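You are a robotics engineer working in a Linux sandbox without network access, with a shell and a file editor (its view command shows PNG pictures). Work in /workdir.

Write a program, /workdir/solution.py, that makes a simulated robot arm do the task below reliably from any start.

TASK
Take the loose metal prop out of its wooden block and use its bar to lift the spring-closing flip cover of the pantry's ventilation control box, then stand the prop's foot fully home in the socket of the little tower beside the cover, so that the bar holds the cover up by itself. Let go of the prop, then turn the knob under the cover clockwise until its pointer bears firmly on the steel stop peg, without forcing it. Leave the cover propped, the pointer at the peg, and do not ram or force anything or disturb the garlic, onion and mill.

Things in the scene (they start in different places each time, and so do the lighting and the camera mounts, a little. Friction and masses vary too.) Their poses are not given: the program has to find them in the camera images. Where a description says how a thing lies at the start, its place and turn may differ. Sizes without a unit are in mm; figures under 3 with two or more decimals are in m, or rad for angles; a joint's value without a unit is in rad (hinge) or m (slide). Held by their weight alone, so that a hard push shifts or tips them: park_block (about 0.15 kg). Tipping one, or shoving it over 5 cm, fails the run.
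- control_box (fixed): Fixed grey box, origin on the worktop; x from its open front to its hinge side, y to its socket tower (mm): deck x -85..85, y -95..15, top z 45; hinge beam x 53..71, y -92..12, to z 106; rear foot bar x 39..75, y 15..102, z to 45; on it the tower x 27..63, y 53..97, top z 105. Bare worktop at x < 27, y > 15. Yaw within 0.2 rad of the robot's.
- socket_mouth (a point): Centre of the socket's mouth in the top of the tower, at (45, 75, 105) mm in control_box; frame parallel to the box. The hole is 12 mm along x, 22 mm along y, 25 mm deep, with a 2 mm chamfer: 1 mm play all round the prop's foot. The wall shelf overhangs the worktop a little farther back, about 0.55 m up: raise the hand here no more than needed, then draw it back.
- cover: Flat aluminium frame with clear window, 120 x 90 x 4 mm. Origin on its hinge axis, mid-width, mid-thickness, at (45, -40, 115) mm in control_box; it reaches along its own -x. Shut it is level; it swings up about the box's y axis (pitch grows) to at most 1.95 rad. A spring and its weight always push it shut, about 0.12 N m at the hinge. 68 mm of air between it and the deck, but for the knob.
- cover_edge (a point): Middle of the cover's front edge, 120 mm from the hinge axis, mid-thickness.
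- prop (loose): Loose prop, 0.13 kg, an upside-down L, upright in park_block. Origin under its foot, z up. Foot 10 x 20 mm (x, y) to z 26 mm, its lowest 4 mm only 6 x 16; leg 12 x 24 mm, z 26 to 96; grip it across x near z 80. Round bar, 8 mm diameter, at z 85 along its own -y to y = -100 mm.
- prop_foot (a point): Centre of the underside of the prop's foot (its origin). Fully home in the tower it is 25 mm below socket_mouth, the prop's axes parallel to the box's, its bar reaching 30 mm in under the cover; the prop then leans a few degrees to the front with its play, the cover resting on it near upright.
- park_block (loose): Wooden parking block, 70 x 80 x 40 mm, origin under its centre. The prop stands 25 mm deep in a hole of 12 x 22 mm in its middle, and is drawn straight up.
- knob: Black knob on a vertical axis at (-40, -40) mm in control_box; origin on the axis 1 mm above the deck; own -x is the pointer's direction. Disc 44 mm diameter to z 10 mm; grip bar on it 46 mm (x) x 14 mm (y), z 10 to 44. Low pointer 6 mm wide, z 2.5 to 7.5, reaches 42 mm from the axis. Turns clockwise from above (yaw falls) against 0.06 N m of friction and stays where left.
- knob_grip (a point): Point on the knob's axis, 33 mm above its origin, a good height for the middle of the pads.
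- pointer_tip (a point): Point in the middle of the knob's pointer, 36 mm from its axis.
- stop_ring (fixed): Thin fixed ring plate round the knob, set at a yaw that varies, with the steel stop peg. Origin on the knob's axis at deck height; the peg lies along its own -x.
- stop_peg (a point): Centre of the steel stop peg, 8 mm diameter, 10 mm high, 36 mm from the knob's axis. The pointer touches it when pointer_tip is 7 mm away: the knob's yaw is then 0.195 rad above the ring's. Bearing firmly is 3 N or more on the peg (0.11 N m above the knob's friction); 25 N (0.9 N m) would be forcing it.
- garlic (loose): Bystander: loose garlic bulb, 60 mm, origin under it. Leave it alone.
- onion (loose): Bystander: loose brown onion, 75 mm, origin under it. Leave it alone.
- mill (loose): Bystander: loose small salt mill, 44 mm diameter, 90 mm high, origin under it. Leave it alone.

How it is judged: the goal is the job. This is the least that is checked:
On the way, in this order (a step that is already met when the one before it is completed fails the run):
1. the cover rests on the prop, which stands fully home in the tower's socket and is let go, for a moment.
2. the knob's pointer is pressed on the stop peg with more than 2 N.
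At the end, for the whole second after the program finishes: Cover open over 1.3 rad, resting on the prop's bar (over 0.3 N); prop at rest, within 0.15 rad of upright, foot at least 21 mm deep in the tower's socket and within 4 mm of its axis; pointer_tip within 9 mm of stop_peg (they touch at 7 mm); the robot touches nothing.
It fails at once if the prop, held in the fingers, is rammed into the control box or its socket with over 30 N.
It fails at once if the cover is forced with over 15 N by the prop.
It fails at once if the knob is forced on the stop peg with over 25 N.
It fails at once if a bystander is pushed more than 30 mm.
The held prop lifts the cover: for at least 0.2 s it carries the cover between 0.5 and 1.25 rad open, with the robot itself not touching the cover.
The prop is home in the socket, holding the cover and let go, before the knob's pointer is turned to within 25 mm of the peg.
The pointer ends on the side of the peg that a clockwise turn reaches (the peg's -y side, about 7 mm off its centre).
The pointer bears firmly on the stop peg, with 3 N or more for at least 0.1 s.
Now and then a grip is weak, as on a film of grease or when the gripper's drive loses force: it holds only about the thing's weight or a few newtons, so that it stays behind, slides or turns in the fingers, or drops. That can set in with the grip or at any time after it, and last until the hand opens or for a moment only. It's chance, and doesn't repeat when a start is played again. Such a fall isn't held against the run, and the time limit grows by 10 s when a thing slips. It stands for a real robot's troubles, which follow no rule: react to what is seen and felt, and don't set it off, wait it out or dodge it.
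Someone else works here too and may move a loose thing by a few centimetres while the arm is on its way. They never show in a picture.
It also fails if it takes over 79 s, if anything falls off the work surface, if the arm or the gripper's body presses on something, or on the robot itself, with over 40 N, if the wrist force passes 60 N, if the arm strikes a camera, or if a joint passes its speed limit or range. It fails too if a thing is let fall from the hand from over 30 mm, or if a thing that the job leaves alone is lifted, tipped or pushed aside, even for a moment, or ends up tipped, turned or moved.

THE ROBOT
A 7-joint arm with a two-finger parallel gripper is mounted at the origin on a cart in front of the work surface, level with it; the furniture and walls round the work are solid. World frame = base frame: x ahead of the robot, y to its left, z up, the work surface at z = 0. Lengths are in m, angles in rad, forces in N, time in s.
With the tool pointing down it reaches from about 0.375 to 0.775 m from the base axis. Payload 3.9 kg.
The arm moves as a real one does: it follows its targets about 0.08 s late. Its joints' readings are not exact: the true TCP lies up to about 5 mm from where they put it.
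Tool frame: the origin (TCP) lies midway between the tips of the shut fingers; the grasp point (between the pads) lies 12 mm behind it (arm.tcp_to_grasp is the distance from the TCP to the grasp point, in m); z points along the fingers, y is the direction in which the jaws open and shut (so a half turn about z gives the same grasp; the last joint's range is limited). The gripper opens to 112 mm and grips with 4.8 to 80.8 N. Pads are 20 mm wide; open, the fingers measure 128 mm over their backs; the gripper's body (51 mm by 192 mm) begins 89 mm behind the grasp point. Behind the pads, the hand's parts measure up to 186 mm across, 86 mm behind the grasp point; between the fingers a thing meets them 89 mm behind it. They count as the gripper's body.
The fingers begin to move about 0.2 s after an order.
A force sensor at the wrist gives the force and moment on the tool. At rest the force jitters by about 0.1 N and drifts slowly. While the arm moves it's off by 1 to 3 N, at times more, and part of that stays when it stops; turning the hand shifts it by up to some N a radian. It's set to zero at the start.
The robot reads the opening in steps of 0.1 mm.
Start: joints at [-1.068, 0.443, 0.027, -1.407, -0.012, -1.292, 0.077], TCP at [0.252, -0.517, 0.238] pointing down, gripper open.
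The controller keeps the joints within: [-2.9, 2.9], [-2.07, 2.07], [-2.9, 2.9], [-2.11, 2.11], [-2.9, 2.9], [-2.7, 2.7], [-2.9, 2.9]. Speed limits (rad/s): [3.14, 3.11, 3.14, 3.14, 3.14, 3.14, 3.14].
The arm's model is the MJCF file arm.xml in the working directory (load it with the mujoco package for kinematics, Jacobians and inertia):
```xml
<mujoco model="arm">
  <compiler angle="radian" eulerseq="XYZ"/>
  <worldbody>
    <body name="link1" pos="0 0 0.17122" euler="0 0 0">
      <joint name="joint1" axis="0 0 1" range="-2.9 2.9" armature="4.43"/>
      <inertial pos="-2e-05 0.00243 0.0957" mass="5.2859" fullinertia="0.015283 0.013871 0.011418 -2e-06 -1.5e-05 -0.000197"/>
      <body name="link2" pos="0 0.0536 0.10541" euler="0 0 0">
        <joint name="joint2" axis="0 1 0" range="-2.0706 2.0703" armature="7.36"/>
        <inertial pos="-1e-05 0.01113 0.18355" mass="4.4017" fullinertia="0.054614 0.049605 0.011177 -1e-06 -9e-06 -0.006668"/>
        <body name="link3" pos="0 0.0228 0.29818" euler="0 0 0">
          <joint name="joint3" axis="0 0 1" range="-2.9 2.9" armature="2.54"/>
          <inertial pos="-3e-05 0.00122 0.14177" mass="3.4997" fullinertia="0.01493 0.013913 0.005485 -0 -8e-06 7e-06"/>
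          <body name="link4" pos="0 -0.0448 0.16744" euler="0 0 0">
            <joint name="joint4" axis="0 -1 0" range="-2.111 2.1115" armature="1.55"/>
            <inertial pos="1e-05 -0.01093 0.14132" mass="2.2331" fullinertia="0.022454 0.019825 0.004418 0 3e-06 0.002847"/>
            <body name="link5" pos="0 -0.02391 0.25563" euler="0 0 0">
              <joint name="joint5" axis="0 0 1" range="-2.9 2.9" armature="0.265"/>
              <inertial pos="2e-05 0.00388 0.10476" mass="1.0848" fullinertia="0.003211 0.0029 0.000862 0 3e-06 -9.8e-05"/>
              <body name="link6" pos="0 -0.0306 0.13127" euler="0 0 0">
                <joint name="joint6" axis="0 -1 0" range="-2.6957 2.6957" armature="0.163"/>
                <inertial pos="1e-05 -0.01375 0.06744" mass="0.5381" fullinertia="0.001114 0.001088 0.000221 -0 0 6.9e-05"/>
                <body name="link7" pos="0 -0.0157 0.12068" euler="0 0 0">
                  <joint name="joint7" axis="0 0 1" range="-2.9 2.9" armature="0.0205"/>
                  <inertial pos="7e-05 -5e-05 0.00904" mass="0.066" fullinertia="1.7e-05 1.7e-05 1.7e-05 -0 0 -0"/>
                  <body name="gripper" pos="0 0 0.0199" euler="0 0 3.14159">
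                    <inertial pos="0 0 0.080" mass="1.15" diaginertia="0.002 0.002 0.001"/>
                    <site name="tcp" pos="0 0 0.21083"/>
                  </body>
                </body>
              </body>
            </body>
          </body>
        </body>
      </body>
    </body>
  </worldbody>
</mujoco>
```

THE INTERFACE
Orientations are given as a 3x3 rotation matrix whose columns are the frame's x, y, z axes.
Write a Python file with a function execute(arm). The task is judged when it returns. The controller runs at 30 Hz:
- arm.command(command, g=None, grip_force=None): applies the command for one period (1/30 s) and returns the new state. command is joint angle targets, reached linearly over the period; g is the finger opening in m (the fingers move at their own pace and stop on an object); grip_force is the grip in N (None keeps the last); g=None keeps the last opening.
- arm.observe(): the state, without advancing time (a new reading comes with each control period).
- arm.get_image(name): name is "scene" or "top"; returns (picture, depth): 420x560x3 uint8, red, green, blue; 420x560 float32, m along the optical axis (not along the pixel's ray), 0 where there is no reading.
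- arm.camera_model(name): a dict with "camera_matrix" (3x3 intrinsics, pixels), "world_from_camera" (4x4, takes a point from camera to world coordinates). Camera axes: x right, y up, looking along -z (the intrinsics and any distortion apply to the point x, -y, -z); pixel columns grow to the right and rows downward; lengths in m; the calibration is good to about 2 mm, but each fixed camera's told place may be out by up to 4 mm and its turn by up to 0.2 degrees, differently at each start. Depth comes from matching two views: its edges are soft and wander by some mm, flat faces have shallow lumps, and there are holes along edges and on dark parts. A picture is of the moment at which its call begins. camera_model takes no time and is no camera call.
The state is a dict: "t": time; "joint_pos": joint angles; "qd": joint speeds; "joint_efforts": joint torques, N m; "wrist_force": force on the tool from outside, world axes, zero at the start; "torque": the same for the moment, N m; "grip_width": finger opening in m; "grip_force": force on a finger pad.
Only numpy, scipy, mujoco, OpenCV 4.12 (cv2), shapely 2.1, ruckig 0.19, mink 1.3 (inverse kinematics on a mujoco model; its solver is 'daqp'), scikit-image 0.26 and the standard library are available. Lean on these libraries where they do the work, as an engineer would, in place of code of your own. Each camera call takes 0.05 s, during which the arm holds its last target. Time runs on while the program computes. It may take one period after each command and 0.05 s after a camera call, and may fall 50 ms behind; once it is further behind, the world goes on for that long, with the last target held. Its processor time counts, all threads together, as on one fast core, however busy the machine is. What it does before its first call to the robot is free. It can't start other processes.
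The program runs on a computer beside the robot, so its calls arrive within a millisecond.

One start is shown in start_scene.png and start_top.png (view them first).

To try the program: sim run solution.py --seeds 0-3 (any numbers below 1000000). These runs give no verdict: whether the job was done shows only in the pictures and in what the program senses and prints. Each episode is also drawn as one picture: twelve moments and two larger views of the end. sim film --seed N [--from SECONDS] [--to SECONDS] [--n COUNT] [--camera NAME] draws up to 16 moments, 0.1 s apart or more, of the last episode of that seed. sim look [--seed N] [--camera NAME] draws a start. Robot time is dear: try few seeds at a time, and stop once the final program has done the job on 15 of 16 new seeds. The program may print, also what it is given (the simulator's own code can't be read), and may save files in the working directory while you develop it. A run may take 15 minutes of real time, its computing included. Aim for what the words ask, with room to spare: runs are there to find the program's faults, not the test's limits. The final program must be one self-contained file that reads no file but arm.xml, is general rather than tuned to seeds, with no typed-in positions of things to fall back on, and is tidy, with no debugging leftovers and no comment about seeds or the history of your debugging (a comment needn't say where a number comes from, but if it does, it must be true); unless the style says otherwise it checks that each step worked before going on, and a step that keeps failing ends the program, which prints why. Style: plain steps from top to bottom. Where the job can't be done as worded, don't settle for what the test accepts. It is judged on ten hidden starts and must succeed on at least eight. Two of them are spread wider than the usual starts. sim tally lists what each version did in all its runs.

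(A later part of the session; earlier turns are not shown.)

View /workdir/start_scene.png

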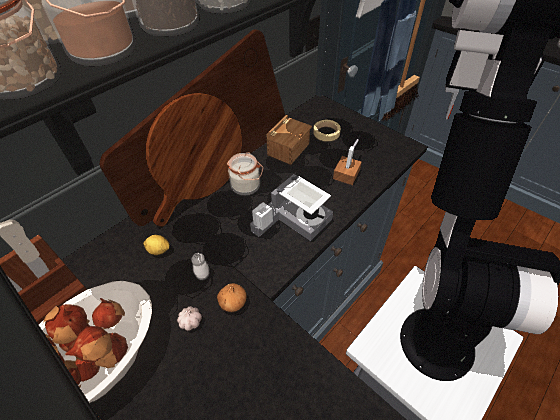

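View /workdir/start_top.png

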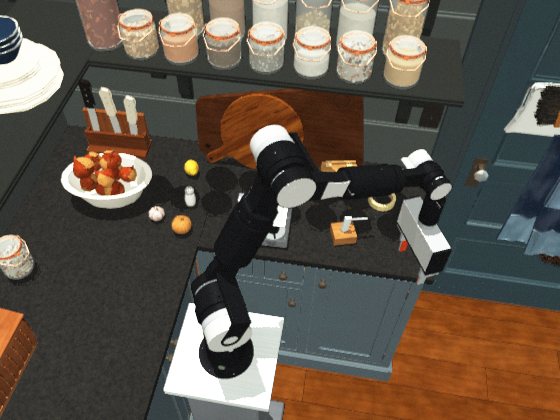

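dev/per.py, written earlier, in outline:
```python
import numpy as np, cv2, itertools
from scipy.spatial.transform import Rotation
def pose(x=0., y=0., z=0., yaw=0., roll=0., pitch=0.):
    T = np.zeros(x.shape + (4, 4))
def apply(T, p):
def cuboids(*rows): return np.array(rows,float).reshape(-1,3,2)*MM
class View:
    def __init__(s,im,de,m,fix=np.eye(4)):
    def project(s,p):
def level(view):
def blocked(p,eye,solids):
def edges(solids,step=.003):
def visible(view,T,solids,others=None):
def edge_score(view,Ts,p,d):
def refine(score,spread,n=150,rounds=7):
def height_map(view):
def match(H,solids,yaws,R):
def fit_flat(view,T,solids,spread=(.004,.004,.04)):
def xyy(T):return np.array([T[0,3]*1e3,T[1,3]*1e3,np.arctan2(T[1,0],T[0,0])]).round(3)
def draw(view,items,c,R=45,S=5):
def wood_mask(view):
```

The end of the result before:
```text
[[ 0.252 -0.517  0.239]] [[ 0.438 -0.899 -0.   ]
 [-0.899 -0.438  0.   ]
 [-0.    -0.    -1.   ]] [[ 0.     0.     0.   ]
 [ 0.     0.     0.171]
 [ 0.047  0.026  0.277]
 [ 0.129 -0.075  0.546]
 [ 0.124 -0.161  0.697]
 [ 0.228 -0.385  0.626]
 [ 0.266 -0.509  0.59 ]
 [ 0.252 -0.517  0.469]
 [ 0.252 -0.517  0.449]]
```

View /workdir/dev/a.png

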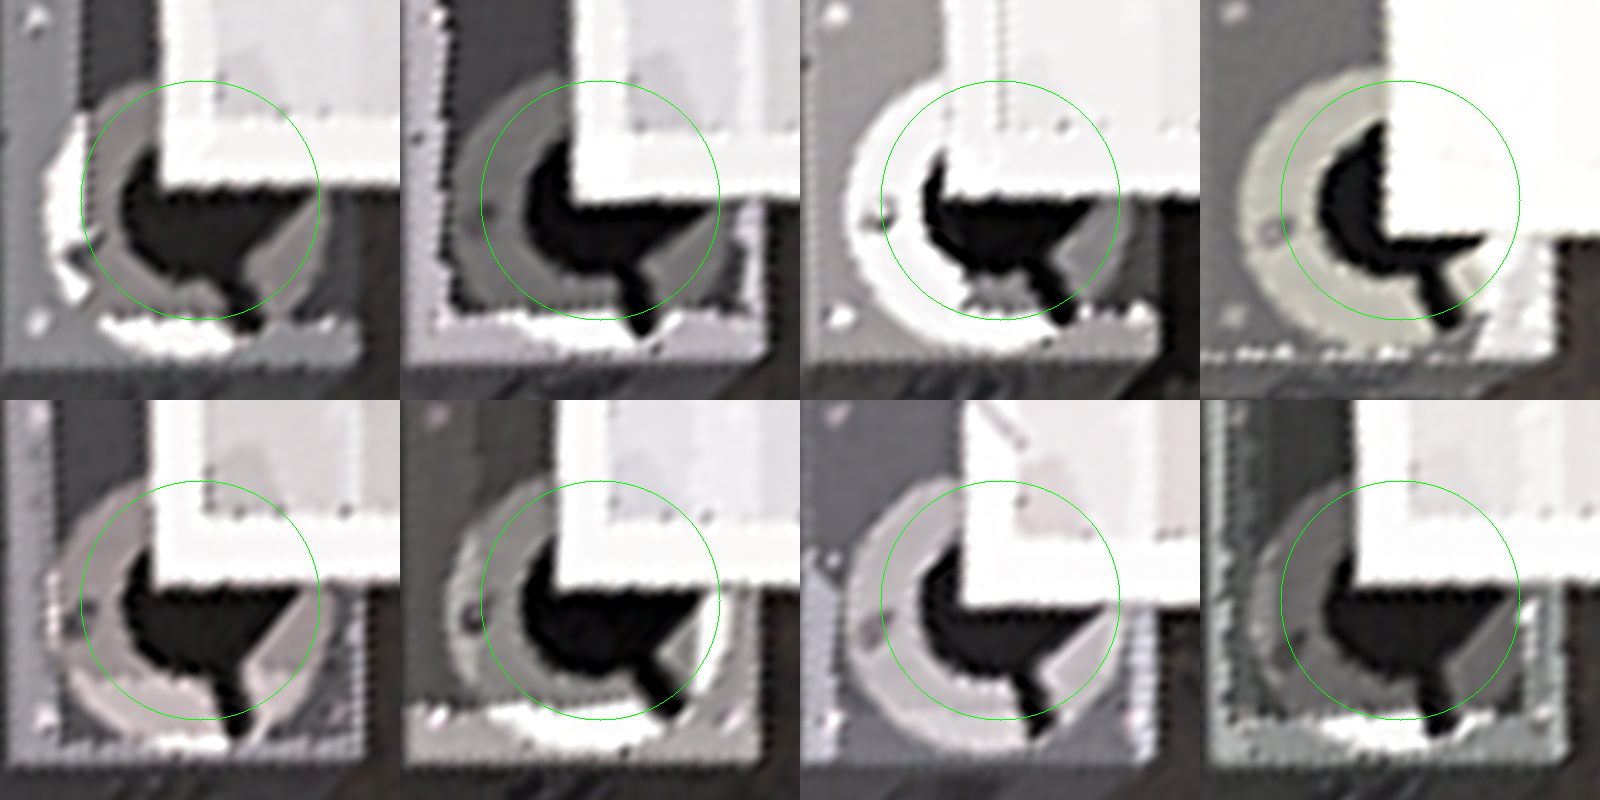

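```bash
cd /workdir; cat > dev/v1.py <<'E'
import sys; sys.path.insert(0,'dev')
import per; from per import *
import mink, mujoco, ruckig
from scipy.interpolate import CubicSpline
from scipy.spatial.transform import Slerp
DT=1/30
inv=np.linalg.inv
MODEL=mujoco.MjModel.from_xml_path('arm.xml')
class Failed(Exception): pass
class Robot:
    def __init__(s,arm):
        s.arm=arm;s.state=arm.observe();s.cfg=mink.Configuration(MODEL,s.state['joint_pos'].copy());s.data=mujoco.MjData(MODEL)
        s.task=mink.FrameTask('tcp','site',1.,.3);s.posture=mink.PostureTask(MODEL,cost=[0,0,.003,0,0,0,0]);s.posture.set_target(np.zeros(7))
        s.limits=[mink.ConfigurationLimit(MODEL,min_distance_from_limits=.03)]
        s.hand=np.array([[0,1,0,0],[1,0,0,0],[0,0,-1,-arm.tcp_to_grasp],[0,0,0,1.]])
        s.target=s.actual();s.zero=np.zeros(3)
    def actual(s):
        s.data.qpos[:]=s.state['joint_pos'];mujoco.mj_kinematics(MODEL,s.data);T=np.eye(4);T[:3,:3]=s.data.site_xmat.reshape(3,3);T[:3,3]=s.data.site_xpos[0];return T@inv(s.hand)
    def step(s,T,**k):
        s.task.set_target(mink.SE3.from_matrix(T@s.hand))
        for _ in range(2):
            s.cfg.integrate_inplace(mink.solve_ik(s.cfg,[s.task,s.posture],DT,'daqp',damping=1e-4,limits=s.limits),DT)
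        s.target=T;s.state=s.arm.command(s.cfg.q,**k)
    def force(s):return s.state['wrist_force']-s.zero
    def wait(s,t,**k):
        F=[]
        for _ in range(round(t/DT)):s.step(s.target,**k);F.append(s.state['wrist_force'])
        return np.mean(F[-3:],0)
    def tare(s,t=.3):s.zero=s.wait(t)
    def move(s,*poses,v=.25,a=.8,limit=15):
        Ts=np.array([s.target,*poses]);R=Rotation.from_matrix(Ts[:,:3,:3])
        u=np.r_[0,np.cumsum(np.maximum(np.linalg.norm(np.diff(Ts[:,:3,3],axis=0),axis=1),.2*(R[:-1].inv()*R[1:]).magnitude())+1e-6)]
        sp=CubicSpline(u,Ts[:,:3,3],bc_type='natural');sl=Slerp(u,R)
        i=ruckig.InputParameter(1);i.target_position=[u[-1]];i.max_velocity=[v];i.max_acceleration=[a];i.max_jerk=[8*a]
        tr=ruckig.Trajectory(1);ruckig.Ruckig(1).calculate(i,tr);F0=s.state['wrist_force']
        for t in np.arange(DT,tr.duration+DT,DT):
            x=np.clip(tr.at_time(min(t,tr.duration))[0][0],0,u[-1]);T=np.eye(4);T[:3,3]=sp(x);T[:3,:3]=sl(x).as_matrix();s.step(T)
            if np.linalg.norm(s.state['wrist_force']-F0)>limit: raise Failed('bump')
def execute(arm):
    r=Robot(arm);mk=arm.mark
    m=arm.camera_model('scene');im=arm.get_image('scene');fix=level(View(*im,m));v=View(*im,m,fix)
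    def look():
        r.wait(.2);arm.get_image('top');return View(*arm.get_image('scene'),m,fix)
    sol=np.vstack([BOX,COVER]);T0,s0=match(height_map(v),sol,np.arange(-.42,.43,.06),52);box,s=fit_flat(v,T0,sol)
    def prop_at(v):
        B,_=find_block(v)
        if B[0,0]<0:B=B@pose(yaw=np.pi)
        return B@pose(y=.0013,z=.0157,roll=.095)
    G=pose(z=.072)
    P=prop_at(v);mk('box',box)
    r.wait(DT,g=.06,grip_force=60)
    r.move(pose(z=.06)@P@G,v=.35);mk('hover');P=prop_at(look());mk('prop',P)
    r.move(pose(z=.045)@P@G,P@G,v=.12);mk('down');look()
    r.wait(.9,g=0);mk('closed');look()
    r.move(pose(z=.04)@P@G,v=.08);mk('out');look()
    at=lambda x,y,z:box@pose(x*MM,y*MM,z*MM)@G
    yb=apply(inv(box),P[:3,3])[1]/MM
    r.move(at(-55,min(yb+30,-140),135),at(-55,-30,138),at(-55,117,135));mk('over');look()
    r.move(at(-55,117,16),v=.2);mk('low');look()
    r.move(at(-55,75,16),v=.1);mk('under');look()
    r.move(at(-55,75,24),at(-48,75,55),at(-26,75,92),at(8,75,112),at(45,75,113),v=.1);mk('above');look()
    r.tare();z=113;off=np.zeros(2)
    for i in range(300):
        F=box[:3,:3].T@r.force()
        off+=.25*DT*np.sign(F[:2])*np.maximum(abs(F[:2])-1.5,0)
        z-=DT*np.clip(8*(1-F[2]/10),-5,8)
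        r.step(at(45+off[0],75+off[1],z))
        if F[2]>9:break
    mk('in');print('insert',z,off,F);r.wait(.3);look()
    if z>86:return
    r.wait(.7,g=.05);mk('open');look()
    r.move(at(45+off[0],115,z+10),v=.12);r.move(at(-70,115,110));r.wait(DT,g=0);mk('back');v=look()
    K=box@pose(-.04,-.04,.046)
    yaws=np.arange(-2,1.3,.01);pts=np.array([[-x,y,.0075] for x in np.arange(.026,.041,.002) for y in(-.002,0,.002)]+[[x,y,.044] for x in np.arange(-.022,.023,.004) for y in(-.005,.005)])
    g=cv2.remap(np.log(v.im.mean(-1).astype('f4')+10),v.project(apply(K@pose(yaw=yaws),pts)),None,cv2.INTER_LINEAR).mean(1);psi=yaws[g.argmin()];print('knob',psi)
    def push(psi,z=0,gap=0):
        c=apply(K@pose(yaw=psi),[-.015,-.007-gap,.035+z]);return pose(*c,yaw=xyy(box)[2]+.5+.45*psi-np.pi/2)@pose(.008,-.010)
    r.move(push(psi,.10,.008));mk('overknob');r.move(push(psi,0,.008),v=.12);mk('atknob');look();r.move(push(psi,0,.002),v=.05);r.tare();psi+=.002/.016
    n=0
    for i in range(500):
        F=-(K@pose(yaw=psi))[:3,:3].T@r.force();M=.015*F[1]-.007*F[0]
        psi-=DT*np.clip(.3*(1-M/.33),-.1,.3);r.step(push(psi));n+=M>.28
        if n>8 or np.linalg.norm(F)>32:break
    mk('pressed');print('psi',psi,F,M);look()
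    r.move(push(psi,0,.008),v=.05);r.move(push(psi,.1,.008));r.move(at(-80,-180,110));look()
E
cat > dev/wrap.py <<'E'
import sys,os,pickle,importlib,traceback
sys.path.insert(0,'dev');sys.path.insert(0,'.')
mod=importlib.import_module(open('dev/which').read().strip())
class W:
    def __init__(s,a):s.a=a;s.tcp_to_grasp=a.tcp_to_grasp;s.log=[];s.ims=[];s.marks=[];s.MotionError=a.MotionError
    def command(s,q,g=None,grip_force=None):
        st=s.a.command(q,g=g,grip_force=grip_force);s.log.append(dict(st,cmd=q.copy()));return st
    def observe(s):return s.a.observe()
    def camera_model(s,n):return s.a.camera_model(n)
    def get_image(s,n):
        st=s.a.observe();i=s.a.get_image(n);s.ims.append((n,st,i));return i
    def mark(s,n,x=None):s.marks.append((n,s.a.observe()['t'],x))
def execute(arm):
    w=W(arm)
    try:mod.execute(w)
    except Exception:traceback.print_exc(file=sys.stdout)
    tag='%04d'%(abs(arm.camera_model('scene')['world_from_camera'][0,0])*1e6%1e4);print('tag',tag)
    pickle.dump(dict(log=w.log,ims=w.ims,marks=w.marks,m={n:arm.camera_model(n) for n in('scene','top')}),open(f'dev/run{tag}.pkl','wb'))
E
echo v1 > dev/which; sim run dev/wrap.py --seeds 0
```

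```text
seed 0: ran (17.75 s, 0.57 s of it while the program computed)
  peaks (forces smoothed over 0.04 s; joint_speed as a share of its limit): {'wrist_N': 8.55, 'joint_speed': 0.43}
  printed:
    237 [ 65. 106.]
    [np.float32(0.41), np.float32(0.32)]
    [np.float32(0.55), np.float32(0.5)] [ 0.998 -0.648  0.047  0.132  0.009]
    236 [64. 87.]
    [np.float32(0.46), np.float32(0.34)]
    [np.float32(0.42), np.float32(0.49)] [-5.604e+00  7.292e+00 -2.800e-02  1.000e-03  7.100e-02]
    insert 99.58218177567744 [-0.00821372  0.        ] [-1.91149023  0.26599748  9.0843897 ]
    tag 8957
seed 0 drawn, picture: /workdir/pics/film_9_0.png
1 run
```

```bash
cd /workdir; cat > dev/show.py <<'E'
import sys,pickle;from per import *
import mujoco
np.set_printoptions(suppress=True,precision=2,linewidth=200)
M=mujoco.MjModel.from_xml_path('arm.xml');D=mujoco.MjData(M)
def fk(q):
    D.qpos[:]=q;mujoco.mj_kinematics(M,D);T=np.eye(4);T[:3,:3]=D.site_xmat.reshape(3,3);T[:3,3]=D.site_xpos[0];return T
if __name__=="__main__":
  d=pickle.load(open(f'dev/run{sys.argv[1]}.pkl','rb'))
  print([(n,round(t,1)) for n,t,_ in d['marks']])
  if len(sys.argv)>2:
    a,b,st=map(float,sys.argv[2:5])
    for s in [s for s in d['log'] if a<=s['t']<=b][::int(st)]:
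        p=fk(s['joint_pos'])[:3,3]*1e3;c=fk(s['cmd'])[:3,3]*1e3
        print('%.2f'%s['t'],p,c-p,s['wrist_force'],s['torque'],'%.1f %.1f'%(s['grip_width']*1e3,s['grip_force']))
  for cam,f in(('scene','a'),('top','b')):
    A=[];m=d['m'][cam];fix=np.eye(4)
    for n,st,im in d['ims']:
        if n==cam:
            v=View(*im,m,fix);I=draw(v,[],fk(st['joint_pos'])[:3,3]+[0,-.03,-.01],47,4);cv2.putText(I,'%.1f'%st['t'],(5,20),0,.7,(0,255,255),2);A.append(I)
    if A:
      while len(A)%5:A.append(A[0]*0)
      cv2.imwrite(f'dev/{f}.png',np.vstack([np.hstack(A[i:i+5]) for i in range(0,len(A),5)]))
E
python dev/show.py 8957 3 18 4
```

View /workdir/dev/a.png

View /workdir/pics/film_9_0.png

```text
[('box', 0.5), ('hover', 2.7), ('prop', 3.1), ('down', 4.0), ('closed', 5.2), ('out', 6.2), ('over', 8.8), ('low', 10.1), ('under', 11.1), ('above', 13.3), ('in', 15.8)]
3.18 [ 572.92 -264.96  136.18] [ 0.09  0.46 -0.29] [-3.18 -9.28 -0.65] [-0.41  0.1   0.1 ] 60.0 0.0
3.32 [ 573.31 -264.53  135.37] [ 0.52 -1.32 -4.05] [-3.01 -9.41  0.06] [-0.4   0.08  0.1 ] 60.0 0.0
3.45 [ 573.73 -267.02  126.39] [ 2.06 -2.04 -9.16] [-3.77 -9.13  0.61] [-0.4   0.11  0.12] 60.0 0.0
3.58 [ 577.98 -270.61  110.98] [-1.58  0.56 -9.57] [-2.71 -9.69 -0.2 ] [-0.43  0.04  0.09] 60.0 0.0
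3.72 [ 577.5  -270.56   94.18] [-1.57  1.29 -8.66] [-3.47 -9.45 -0.61] [-0.42  0.1   0.11] 60.0 0.0
3.85 [ 575.83 -268.78   79.52] [-0.39  0.29 -3.02] [-3.07 -9.27 -1.05] [-0.42  0.1   0.12] 60.0 0.0
3.98 [ 575.32 -268.15   75.25] [ 0.09 -0.28  0.67] [-3.44 -9.05 -0.49] [-0.4  0.1  0.1] 60.0 0.0
4.12 [ 575.22 -268.32   75.36] [ 0.19 -0.12  0.56] [-3.28 -9.22 -0.27] [-0.4   0.08  0.1 ] 60.0 0.0
4.35 [ 575.13 -268.3    75.42] [ 0.28 -0.14  0.51] [-3.32 -9.15 -0.34] [-0.41  0.09  0.1 ] 60.0 0.0
4.48 [ 575.05 -268.3    75.47] [ 0.36 -0.14  0.45] [-3.38 -8.99 -0.46] [-0.41  0.1   0.11] 58.6 0.0
4.62 [ 575.   -268.28   75.51] [ 0.41 -0.16  0.41] [-3.42 -9.2  -0.47] [-0.42  0.1   0.09] 44.4 0.0
4.75 [ 574.97 -268.25   75.54] [ 0.44 -0.19  0.39] [-3.32 -9.2  -0.25] [-0.41  0.09  0.1 ] 28.0 0.0
4.88 [ 575.19 -268.23   75.6 ] [ 0.22 -0.21  0.33] [  2.74 -10.34   0.91] [-0.19 -0.23  0.09] 11.8 55.5
5.02 [ 575.12 -268.14   75.58] [ 0.29 -0.3   0.35] [-3.6  -9.29  1.75] [-0.42  0.15  0.12] 11.8 59.4
5.15 [ 575.05 -268.24   75.6 ] [ 0.36 -0.19  0.33] [-2.98 -8.3   0.89] [-0.17 -0.07  0.09] 11.8 59.4
5.28 [ 575.05 -268.18   75.61] [ 0.36 -0.25  0.32] [-2.9  -8.99  0.7 ] [-0.34 -0.01  0.1 ] 11.8 59.4
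5.52 [ 575.13 -268.24   75.68] [ 0.28 -0.19  0.56] [-3.93 -8.6  -0.52] [-0.22  0.21  0.11] 11.8 59.4
5.65 [ 575.54 -268.41   76.47] [-0.13 -0.02  6.52] [-3.31 -9.54 -2.15] [-0.57  0.03  0.11] 11.8 59.4
5.78 [ 574.51 -267.65   83.03] [ 0.9  -0.78 10.62] [-3.1  -9.94 -2.33] [-0.52  0.08  0.11] 11.8 59.4
5.92 [ 575.28 -267.69   96.21] [ 0.13 -0.75  8.1 ] [-2.88 -9.52 -1.53] [-0.44  0.08  0.1 ] 11.8 59.4
6.05 [ 575.76 -267.62  108.66] [-0.35 -0.81  5.26] [-3.34 -9.13 -1.54] [-0.43  0.1   0.1 ] 11.8 59.4
6.18 [ 576.12 -268.    116.18] [-0.72 -0.43 -0.25] [-3.29 -9.35 -0.94] [-0.45  0.1   0.1 ] 11.8 59.4
6.32 [ 575.84 -268.24  116.59] [-0.43 -0.2  -0.66] [-3.24 -9.29 -2.22] [-0.44  0.1   0.1 ] 11.8 59.4
6.55 [ 575.75 -268.46  116.61] [-0.69  0.08 -0.5 ] [-3.16 -9.26 -1.99] [-0.43  0.09  0.11] 11.8 59.4
6.68 [ 573.75 -268.43  117.57] [-7.4   1.34  2.87] [-0.47 -9.61 -1.98] [-0.48 -0.14  0.1 ] 11.8 59.4
6.82 [ 556.25 -266.92  123.82] [-14.07   3.57   8.69] [-1.97 -9.75 -2.85] [-0.45 -0.03  0.1 ] 11.8 59.4
6.95 [ 525.95 -262.47  139.31] [-17.89   5.62  10.38] [-3.64 -9.4  -1.48] [-0.44  0.08  0.1 ] 11.8 59.4
7.08 [ 492.71 -253.57  158.03] [-16.37   5.76   7.99] [-3.89 -8.57 -1.16] [-0.33  0.14  0.09] 11.8 59.4
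7.22 [ 463.43 -243.07  174.08] [-13.07   7.89   5.95] [-4.91 -8.38 -1.55] [-0.37  0.21  0.09] 11.8 59.4
7.35 [ 440.57 -228.66  186.97] [-8.44 10.92  3.94] [-4.1  -8.64 -0.73] [-0.31  0.2   0.1 ] 11.8 59.4
7.48 [ 424.76 -211.17  196.63] [-1.16 16.99  1.22] [-5.68 -8.6  -1.28] [-0.36  0.28  0.08] 11.8 59.4
7.62 [ 421.12 -184.74  201.99] [ 3.4  20.14 -1.06] [-5.25 -8.59 -1.59] [-0.31  0.21  0.09] 11.8 59.4
7.75 [ 425.5  -153.12  203.57] [ 6.38 22.1  -2.34] [-5.88 -8.3  -1.03] [-0.28  0.23  0.1 ] 11.8 59.4
7.88 [ 435.16 -118.48  202.93] [ 7.34 23.05 -2.97] [-4.76 -7.79 -0.61] [-0.27  0.18  0.09] 11.8 59.4
8.02 [445.74 -82.48 202.46] [ 7.41 22.67 -4.18] [-4.65 -8.76 -1.81] [-0.25  0.12  0.08] 11.8 59.4
8.15 [453.44 -47.39 201.22] [ 8.16 21.83 -4.16] [-5.54 -8.68 -1.67] [-0.25  0.17  0.09] 11.8 59.4
8.28 [461.54 -14.03 200.36] [ 6.51 21.49 -4.06] [-4.11 -8.08 -1.87] [-0.26  0.15  0.09] 11.8 59.4
8.42 [468.48  18.38 199.81] [ 4.62 21.1  -3.97] [-4.95 -8.37 -1.12] [-0.27  0.17  0.09] 11.8 59.4
8.55 [474.29  49.11 199.53] [ 2.33 16.18 -3.92] [-4.32 -8.03 -1.74] [-0.21  0.16  0.08] 11.8 59.4
8.68 [477.08  71.76 199.14] [ 1.19  6.21 -3.62] [-4.56 -7.68 -1.9 ] [-0.17  0.17  0.09] 11.8 59.4
8.82 [478.54  79.38 197.89] [-0.03  0.39 -2.39] [-4.61 -7.37 -1.9 ] [-0.18  0.15  0.1 ] 11.8 59.4
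8.95 [478.58  78.25 196.61] [-0.07  1.52 -1.11] [-5.09 -8.47 -1.63] [-0.27  0.18  0.09] 11.8 59.4
9.18 [478.56  79.08 195.68] [-0.05  0.69 -0.5 ] [-4.74 -8.35 -1.36] [-0.26  0.16  0.09] 11.8 59.4
9.32 [478.32  79.32 194.26] [ 0.18  0.45 -6.85] [-6.06 -8.67 -1.1 ] [-0.32  0.34  0.09] 11.8 59.4
9.45 [480.96  80.09 181.47] [ -2.45  -0.32 -15.21] [-4.49 -8.14 -0.1 ] [-0.26  0.16  0.09] 11.8 59.4
9.58 [480.31  80.04 156.04] [ -1.8   -0.27 -16.37] [-4.33 -8.25 -1.3 ] [-0.28  0.18  0.1 ] 11.8 59.4
9.72 [480.12  80.03 128.85] [ -1.61  -0.26 -15.84] [-5.22 -8.39 -1.95] [-0.27  0.17  0.1 ] 11.8 59.4
9.85 [480.06  80.03 102.45] [ -1.55  -0.26 -13.29] [-4.62 -8.19 -1.43] [-0.27  0.15  0.08] 11.8 59.4
9.98 [479.31  79.88  82.66] [-0.8  -0.11 -4.99] [-5.21 -7.85 -2.89] [-0.28  0.15  0.08] 11.8 59.4
10.12 [478.83  79.79  76.43] [-0.32 -0.02  0.07] [-4.42 -8.11 -1.98] [-0.26  0.18  0.09] 11.8 59.4
10.25 [478.87  79.78  76.21] [-0.37 -0.01  0.29] [-4.73 -8.04 -1.25] [-0.25  0.15  0.08] 11.8 59.4
10.48 [478.41  79.68  75.9 ] [ 0.04 -0.22  0.6 ] [-4.39 -8.06 -1.33] [-0.26  0.17  0.09] 11.8 59.4
10.62 [477.44  79.39  75.23] [-0.32 -7.13  1.27] [-4.27 -7.11 -1.06] [-0.13  0.14  0.09] 11.8 59.4
10.75 [474.58  69.46  74.24] [  0.14 -10.17   2.26] [-4.9  -8.39 -1.18] [-0.22  0.17  0.09] 11.8 59.4
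10.88 [472.79  54.16  75.36] [-0.48 -7.88  1.14] [-4.62 -8.43 -1.07] [-0.28  0.16  0.09] 11.8 59.4
11.02 [471.09  41.31  76.19] [-0.16 -2.48  0.31] [-4.53 -9.26 -1.42] [-0.37  0.18  0.09] 11.8 59.4
11.15 [470.72  37.07  76.56] [ 0.15  1.4  -0.06] [-4.89 -8.47 -1.77] [-0.29  0.17  0.09] 11.8 59.4
11.28 [470.73  36.96  76.58] [ 0.14  1.51 -0.08] [-4.78 -8.3  -1.72] [-0.27  0.17  0.09] 11.8 59.4
11.52 [470.68  38.08  76.57] [0.16 0.39 1.  ] [-4.85 -7.91 -1.92] [-0.24  0.18  0.1 ] 11.8 59.4
11.65 [469.82  38.55  79.48] [ 1.21 -0.11  7.85] [-3.98 -8.12 -1.86] [-0.25  0.1   0.09] 11.8 59.4
11.78 [469.31  38.14  91.94] [ 3.82 -0.09  8.52] [-4.82 -8.68 -2.82] [-0.17  0.22  0.07] 11.8 59.4
11.92 [474.04  37.81 106.53] [ 2.93 -0.47  6.8 ] [-4.47 -8.2  -2.32] [-0.15  0.24  0.05] 11.8 59.4
12.05 [478.85  36.99 119.46] [ 3.11 -0.58  6.37] [-5.5  -7.85 -3.32] [-0.15  0.28  0.04] 11.8 59.4
12.18 [484.55  35.94 131.67] [ 3.62 -0.66  6.  ] [-5.42 -7.93 -2.67] [-0.13  0.34  0.03] 11.8 59.4
12.32 [491.52  34.66 143.13] [ 4.31 -0.81  5.39] [-5.62 -7.66 -2.78] [-0.13  0.38  0.01] 11.8 59.4
12.45 [500.5   33.11 154.87] [ 4.74 -1.    3.15] [-6.34 -7.9  -2.46] [-0.15  0.34  0.04] 11.8 59.4
12.58 [511.36  31.26 166.08] [ 4.86 -1.18 -0.33] [-5.65 -7.57 -2.29] [-0.15  0.37  0.01] 11.8 59.4
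12.72 [522.67  29.11 172.88] [ 5.63 -1.27 -1.68] [-6.41 -8.11 -2.12] [-0.18  0.46 -0.01] 11.8 59.4
12.85 [535.08  26.74 177.19] [ 5.95 -1.26 -3.26] [-6.54 -7.93 -1.47] [-0.19  0.48 -0.02] 11.8 59.4
12.98 [547.98  24.3  178.81] [ 6.14 -1.24 -4.43] [-6.16 -8.31 -1.11] [-0.2   0.49 -0.03] 11.8 59.4
13.12 [560.97  21.85 177.37] [ 5.13 -1.   -3.63] [-6.27 -7.63 -1.  ] [-0.23  0.46 -0.02] 11.8 59.4
13.25 [569.21  20.52 174.22] [-0.02 -0.25 -0.72] [-5.32 -8.36 -1.48] [-0.3   0.39 -0.01] 11.8 59.4
13.38 [569.57  20.6  173.3 ] [-0.38 -0.32  0.2 ] [-6.12 -7.89 -1.43] [-0.2   0.45 -0.02] 11.8 59.4
13.62 [569.24  17.55 173.57] [-0.04  2.72 -0.07] [-6.1  -8.27 -1.42] [-0.29  0.45 -0.01] 11.8 59.4
13.75 [569.38  18.68 173.88] [-0.18  1.59 -0.38] [-6.12 -8.17 -1.4 ] [-0.27  0.46 -0.02] 11.8 59.4
13.88 [569.39  19.65 174.06] [-0.19  0.62 -0.56] [-5.99 -8.23 -1.61] [-0.26  0.45 -0.01] 11.8 59.4
14.02 [569.18  20.11 173.6 ] [ 0.01  0.16 -1.13] [-6.08 -7.94 -0.98] [-0.24  0.44 -0.01] 11.8 59.4
14.15 [568.92  20.29 172.61] [ 0.28 -0.02 -1.16] [-6.09 -7.61 -1.24] [-0.22  0.44 -0.01] 11.8 59.4
14.28 [569.7   20.34 171.99] [-0.51 -0.06 -1.57] [-6.16 -8.04 -1.19] [-0.27  0.47 -0.02] 11.8 59.4
14.42 [570.64  20.42 171.25] [-1.44 -0.15 -1.85] [-5.78 -7.9  -1.03] [-0.23  0.44 -0.01] 11.8 59.4
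14.55 [569.87  20.4  169.56] [-0.67 -0.13 -1.18] [-6.11 -7.99 -1.16] [-0.24  0.47 -0.01] 11.8 59.4
14.68 [569.49  20.33 168.18] [-0.3  -0.06 -0.84] [-6.13 -7.88 -1.28] [-0.23  0.46 -0.02] 11.8 59.4
14.82 [569.33  20.3  166.98] [-0.13 -0.02 -0.68] [-6.16 -7.95 -1.2 ] [-0.23  0.47 -0.02] 11.8 59.4
14.95 [569.25  20.28 165.87] [-0.05 -0.01 -0.61] [-6.16 -8.05 -1.35] [-0.23  0.47 -0.01] 11.8 59.4
15.08 [569.2   20.28 164.78] [-0.   -0.   -0.56] [-6.39 -7.74 -1.07] [-0.23  0.49 -0.03] 11.8 59.4
15.22 [569.17  20.28 163.73] [ 0.03 -0.   -0.53] [-6.25 -8.02 -1.13] [-0.23  0.5  -0.03] 11.8 59.4
15.35 [569.16  20.27 162.7 ] [ 0.03  0.   -0.52] [-6.25 -8.22 -1.09] [-0.24  0.5  -0.02] 11.8 59.4
15.48 [569.17  20.27 161.67] [ 0.03 -0.   -0.51] [-6.58 -7.97 -0.99] [-0.24  0.52 -0.03] 11.8 59.4
15.62 [569.29  20.27 161.26] [-0.1   0.   -0.82] [-7.17 -7.79  5.07] [-0.13  0.83 -0.02] 11.8 59.4
15.75 [569.34  20.27 161.15] [-0.14 -0.   -0.97] [-7.57 -7.67  7.  ] [-0.12  0.95 -0.04] 11.8 59.4
15.88 [569.35  20.27 161.1 ] [-0.16  0.   -1.02] [-7.71 -7.61  7.69] [-0.12  0.99 -0.03] 11.8 59.4
16.02 [569.35  20.27 161.1 ] [-0.17  0.   -1.02] [-7.84 -7.51  7.81] [-0.11  1.   -0.04] 11.8 59.4
16.15 [569.35  20.27 161.1 ] [-0.17  0.   -1.02] [-7.86 -7.59  7.8 ] [-0.11  0.99 -0.04] 11.8 59.4
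16.28 [569.35  20.27 161.09] [-0.17  0.   -1.01] [-7.97 -7.46  7.7 ] [-0.12  1.   -0.03] 11.8 59.4
```

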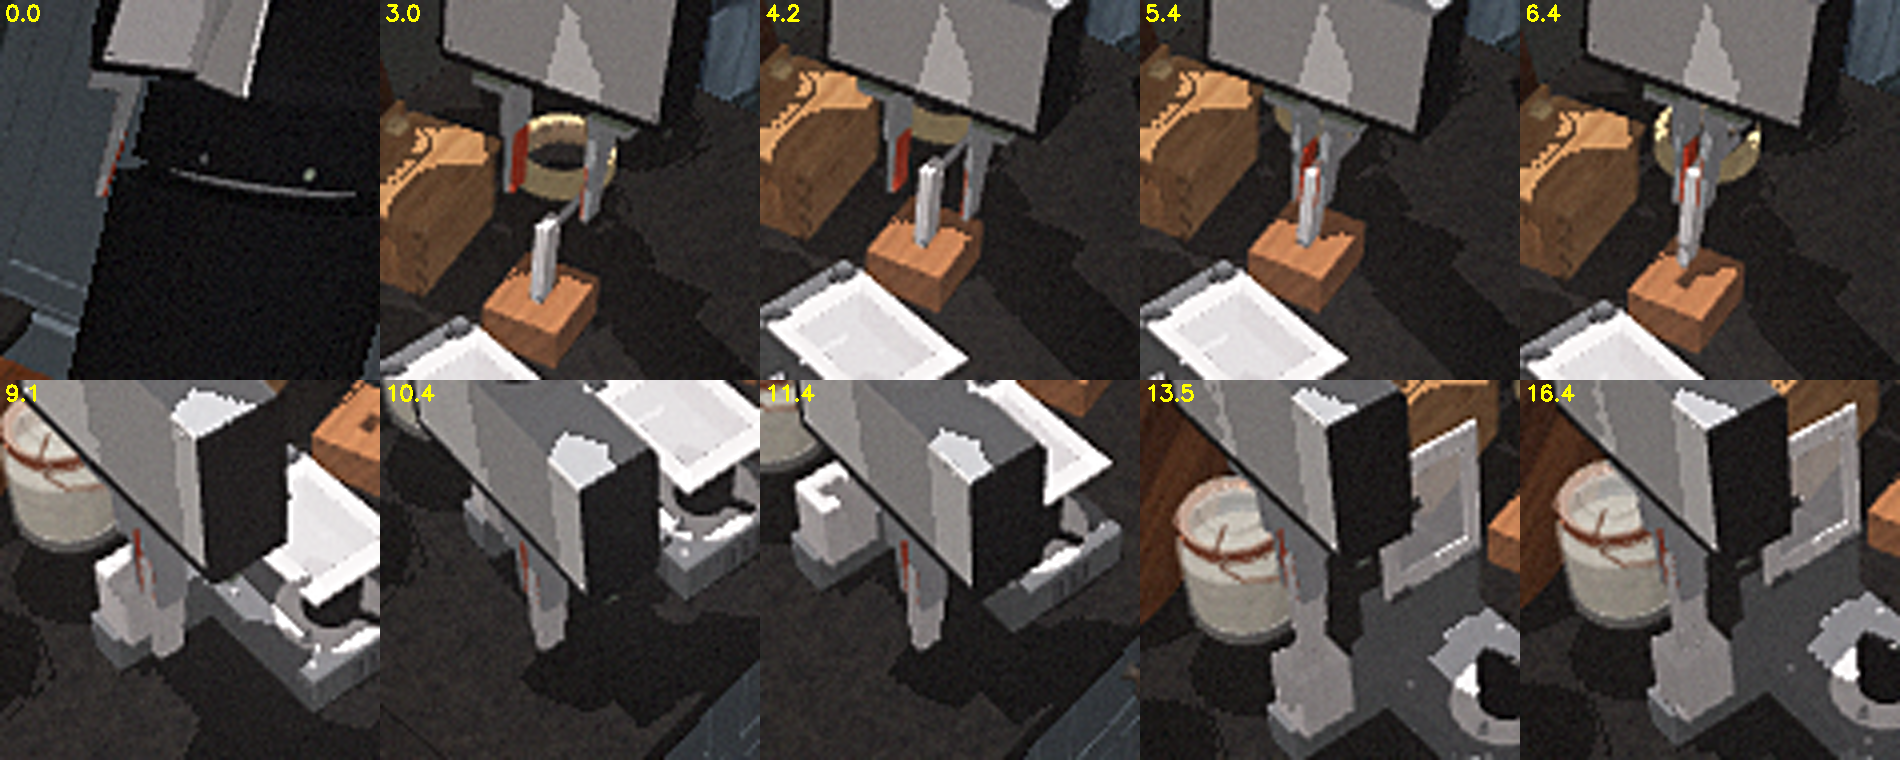

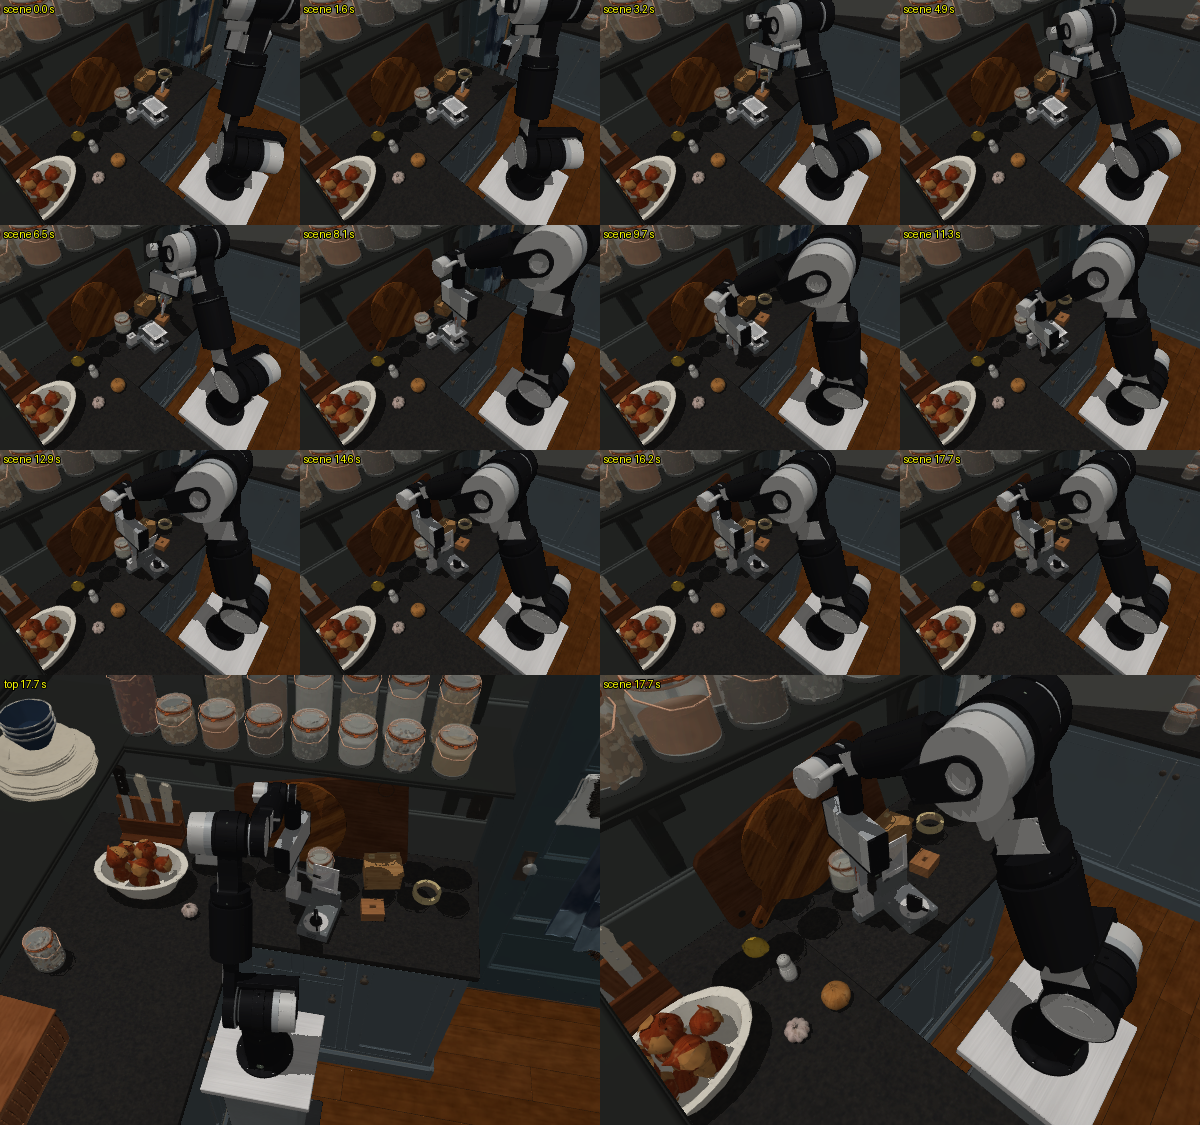

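View /workdir/dev/b.png

```bash
cd /workdir; cat > dev/t.py <<'E'
from show import *
np.set_printoptions(precision=4)
d=pickle.load(open('dev/run8957.pkl','rb'))
for s in d['log']:
    if 13.1<s['t']<14.6: print('%.2f'%s['t'],s['cmd'],(s['cmd']-s['joint_pos'])*1e3)
E
python dev/t.py
```

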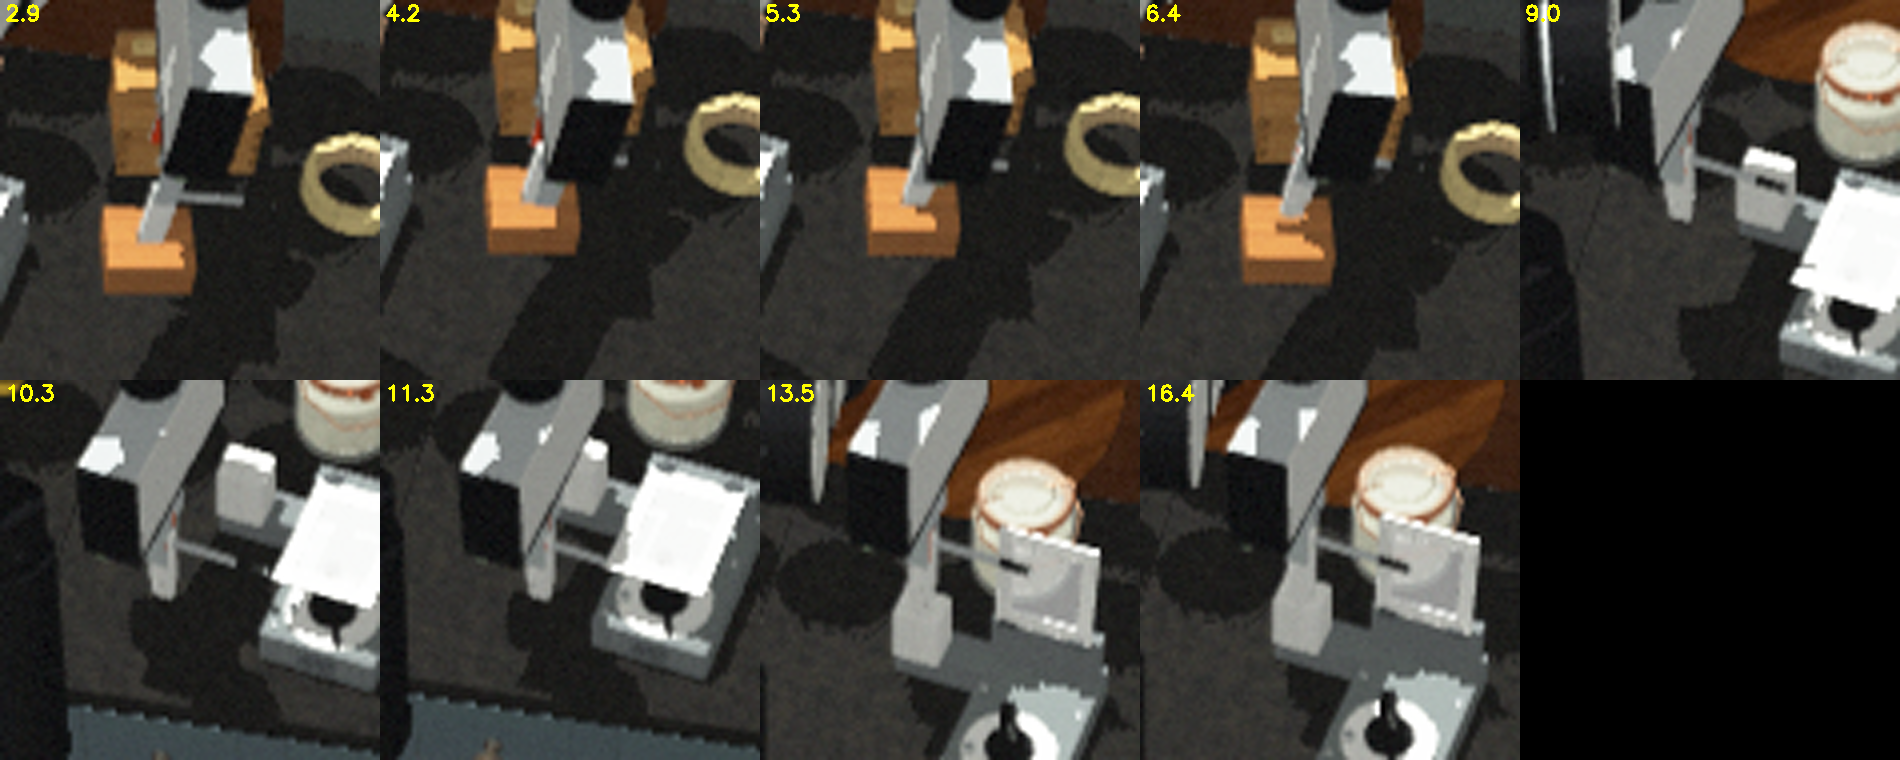

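```text
13.12 [ 0.0957  0.4773  0.0136 -1.5331 -0.0069 -1.1312 -1.2771] [-2.7643 16.9048  0.1033 16.7724 -0.0997 -5.2743 -3.0846]
13.15 [ 0.0951  0.4808  0.0132 -1.5279 -0.0067 -1.133  -1.2781] [-1.7161 13.504  -0.4374 13.1754  0.2182 -4.2733 -2.6546]
13.18 [ 0.0952  0.4828  0.0125 -1.5249 -0.0064 -1.1339 -1.2788] [-0.4244  9.3959 -1.1412  8.7075  0.6133 -3.0589 -2.1469]
13.22 [ 0.0956  0.4837  0.0116 -1.5235 -0.006  -1.1344 -1.2794] [ 0.7599  5.4472 -2.036   4.5631  1.0581 -1.9047 -1.67  ]
13.25 [ 0.0962  0.4841  0.0107 -1.5231 -0.0055 -1.1345 -1.2798] [ 1.6008  2.3982 -2.9797  1.5956  1.533  -0.9693 -1.2925]
13.28 [ 0.0968  0.4842  0.0098 -1.5229 -0.005  -1.1345 -1.2802] [ 2.1789  0.5934 -3.9118  0.1322  1.9775 -0.3353 -1.0342]
13.32 [ 0.0974  0.4844  0.0089 -1.5227 -0.0046 -1.1345 -1.2806] [ 2.7517 -0.117  -4.713  -0.2244  2.4127  0.0526 -0.8744]
13.35 [ 0.0979  0.4845  0.0082 -1.5225 -0.0042 -1.1346 -1.2809] [ 3.2537 -0.1419 -5.475  -0.101   2.7862  0.2671 -0.7465]
13.38 [ 0.0983  0.4847  0.0075 -1.5224 -0.0038 -1.1346 -1.2812] [ 3.7212  0.0097 -6.1666  0.0438  3.1346  0.3401 -0.6844]
13.42 [ 0.0988  0.4848  0.0069 -1.5222 -0.0035 -1.1346 -1.2814] [ 4.1294  0.126  -6.6634  0.1878  3.4356  0.3206 -0.6163]
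13.45 [ 0.0992  0.4849  0.0063 -1.5221 -0.0032 -1.1346 -1.2817] [ 4.5469  0.2297 -6.5363  0.3277  3.7446  0.3087 -0.554 ]
13.48 [ 0.0995  0.485   0.0057 -1.522  -0.003  -1.1346 -1.2819] [ 4.8994  0.3436 -5.9447  0.4407  4.0219  0.2916 -0.5019]
13.62 [ 0.0999  0.4851  0.0053 -1.5219 -0.0027 -1.1346 -1.2821] [ 5.1011  0.4292 -2.3343  0.5537  3.4503  0.2921 -0.1883]
13.65 [ 0.1002  0.4852  0.0048 -1.5218 -0.0025 -1.1346 -1.2823] [ 4.9234  0.5226 -2.254   0.654   3.1179  0.2729 -0.2802]
13.68 [ 0.1004  0.4853  0.0044 -1.5217 -0.0023 -1.1347 -1.2825] [ 4.5034  0.5901 -2.1349  0.6231  2.7557  0.2731 -0.3292]
13.72 [ 0.1007  0.4853  0.004  -1.5216 -0.0021 -1.1347 -1.2826] [ 3.9528  0.6777 -1.9472  0.3459  2.3665  0.2543 -0.3349]
13.75 [ 0.1009  0.4854  0.0037 -1.5215 -0.0019 -1.1347 -1.2828] [ 3.3613  0.7468 -1.7423  0.1153  2.0381  0.244  -0.3154]
13.78 [ 0.1011  0.4855  0.0034 -1.5214 -0.0017 -1.1347 -1.2829] [ 2.7916  0.801  -1.5306 -0.0141  1.7753  0.2367 -0.2884]
13.82 [ 0.1013  0.4855  0.0031 -1.5214 -0.0016 -1.1347 -1.283 ] [ 2.2759  0.8574 -1.3351 -0.0676  1.5508  0.2265 -0.2525]
13.85 [ 0.1015  0.4856  0.0028 -1.5213 -0.0015 -1.1347 -1.2831] [ 1.8313  0.907  -1.163  -0.081   1.3584  0.2154 -0.2322]
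13.88 [ 0.1017  0.4856  0.0026 -1.5213 -0.0013 -1.1347 -1.2832] [ 1.45    0.951  -1.0184 -0.0645  1.1814  0.2063 -0.2116]
13.92 [ 0.1018  0.4859  0.0024 -1.5216 -0.0012 -1.1341 -1.2833] [ 1.1485  1.2446 -0.9087 -0.4039  1.0473  0.8102 -0.2047]
13.95 [ 0.102   0.4862  0.0021 -1.5219 -0.0011 -1.1335 -1.2834] [ 0.901   1.4751 -0.8089 -0.736   0.9293  1.4162 -0.195 ]
13.98 [ 0.1021  0.4865  0.0019 -1.5222 -0.001  -1.1329 -1.2835] [ 0.6908  1.3934 -0.7196 -1.0145  0.816   1.9836 -0.1759]
14.02 [ 0.1023  0.4867  0.0017 -1.5225 -0.0009 -1.1324 -1.2836] [ 0.528   1.1836 -0.6495 -1.3212  0.6801  2.5373 -0.168 ]
14.05 [ 0.1024  0.487   0.0016 -1.5228 -0.0008 -1.1318 -1.2837] [ 0.3929  0.9443 -0.5887 -1.6338  0.5758  3.1089 -0.1571]
14.08 [ 0.1025  0.4873  0.0014 -1.5231 -0.0007 -1.1312 -1.2837] [ 0.2853  0.7379 -0.5445 -1.9461  0.4899  3.6998 -0.145 ]
14.12 [ 0.1026  0.4875  0.0013 -1.5234 -0.0007 -1.1306 -1.2838] [ 0.2098  0.5809 -0.494  -2.261   0.4202  4.2763 -0.1386]
14.15 [ 0.1027  0.4878  0.0011 -1.5237 -0.0006 -1.1301 -1.2839] [ 0.1479  0.468  -0.4523 -2.5837  0.3667  4.849  -0.1228]
14.18 [ 0.1028  0.488   0.001  -1.5241 -0.0005 -1.1295 -1.2839] [ 0.1104  0.4007 -0.4033 -2.9088  0.3205  5.4404 -0.1135]
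14.22 [ 0.1028  0.4883  0.0009 -1.5244 -0.0005 -1.1289 -1.284 ] [ 0.0829  0.3778 -0.358  -3.2213  0.2706  5.6752 -0.1313]
14.25 [ 0.1029  0.4886  0.0008 -1.5247 -0.0004 -1.1283 -1.284 ] [ 0.0733  0.3731 -0.296  -3.5645  0.2584  5.129  -0.1773]
14.28 [ 0.103   0.4888  0.0007 -1.5251 -0.0004 -1.1277 -1.284 ] [ 0.067   0.3749 -0.2426 -3.8961  0.2619  4.4547 -0.2168]
14.32 [ 0.103   0.4891  0.0006 -1.5254 -0.0003 -1.1271 -1.2841] [ 0.0674  0.3936 -0.1982 -4.2226  0.2456  3.9322 -0.2522]
14.35 [ 0.1031  0.4893  0.0006 -1.5257 -0.0003 -1.1266 -1.2841] [ 0.0695  0.3981 -0.1731 -4.554   0.2131  3.53   -0.281 ]
14.38 [ 0.1031  0.4896  0.0005 -1.5261 -0.0003 -1.126  -1.2841] [ 0.0677  0.4364 -0.1567 -4.7877  0.1985  3.1345 -0.3074]
14.42 [ 0.1032  0.4898  0.0004 -1.5264 -0.0002 -1.1254 -1.2842] [ 0.0629  0.4652 -0.1549 -4.5371  0.1613  2.7376  0.0219]
14.45 [ 0.1032  0.4901  0.0004 -1.5267 -0.0002 -1.1248 -1.2842] [ 0.0473  0.4846 -0.1596 -4.0538  0.1148  2.4933  0.0557]
14.48 [ 0.1032  0.4903  0.0003 -1.527  -0.0002 -1.1242 -1.2842] [ 0.0404  0.4948 -0.1682 -3.5232  0.0766  2.3657  0.0333]
14.52 [ 0.1033  0.4906  0.0003 -1.5274 -0.0001 -1.1237 -1.2842] [ 0.0328  0.4877 -0.1584 -3.0339  0.0512  2.2478  0.0095]
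14.55 [ 0.1033  0.4908  0.0002 -1.5277 -0.0001 -1.1231 -1.2842] [ 0.0282  0.4832 -0.155  -2.6205  0.0386  2.1205 -0.0092]
14.58 [ 0.1033  0.491   0.0002 -1.5281 -0.0001 -1.1225 -1.2843] [ 0.0244  0.4761 -0.1378 -2.2805  0.0384  2.0056 -0.0259]
```

```bash
cd /workdir; python - <<'E'
s=open('dev/v1.py').read()
s=s.replace("cost=[0,0,.003,0,0,0,0]);s.posture.set_target(np.zeros(7))","cost=[0,0,1,0,0,0,0]);s.posture.set_target(s.cfg.q)")
s=s.replace("off+=.25*DT*np.sign(F[:2])*np.maximum(abs(F[:2])-1.5,0)","off+=DT*np.clip(np.sign(F[:2])*np.maximum(abs(F[:2])-.5,0),-3,3)")
s=s.replace("z-=DT*np.clip(8*(1-F[2]/10),-5,8)","z-=DT*np.clip((8 if z>95 or z<85 else 15)*(1-F[2]/8),-5,15)").replace("if F[2]>9:break","if F[2]>6 and z<85:break").replace("range(300)","range(240)")
open('dev/v1.py','w').write(s)
E
sim run dev/wrap.py --seeds 0
```

```text
seed 0: ran (36.23 s, 0.58 s of it while the program computed)
  peaks (forces smoothed over 0.04 s; joint_speed as a share of its limit): {'wrist_N': 24.56, 'joint_speed': 0.44}
  printed:
    237 [ 65. 106.]
    [np.float32(0.41), np.float32(0.32)]
    [np.float32(0.55), np.float32(0.5)] [ 0.998 -0.648  0.047  0.132  0.009]
    256 [ 67. 103.]
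    [np.float32(0.46), np.float32(0.35)]
    [np.float32(0.42), np.float32(0.48)] [-4.158  3.962 -0.008 -0.044  0.05 ]
    insert 78.90929194744454 [9.64845438e-01 5.44153588e-04] [-0.80792029  0.19366651  6.10159501]
    knob 0.33000000000000185
    psi -1.6056130493444514 [-11.07429355  14.31356125  -2.36916822] 0.29222347361642453
    Traceback (most recent call last):
      File "/workdir/dev/wrap.py", line 15, in execute
        try:mod.execute(w)
            ~~~~~~~~~~~^^^
      File "/workdir/dev/v1.py", line 85, in execute
        r.move(push(psi,0,.008),v=.05);r.move(push(psi,.1,.008));r.move(at(-80,-180,110));look()
                                       ~~~~~~^^^^^^^^^^^^^^^^^^^
      File "/workdir/dev/v1.py", line 38, in move
        if np.linalg.norm(s.state['wrist_force']-F0)>limit: raise Failed('bump')
                                                            ^^^^^^^^^^^^^^^^^^^^
    v1.Failed: bump
    tag 8957
seed 0 drawn, picture: /workdir/pics/film_10_0.png
1 run
```

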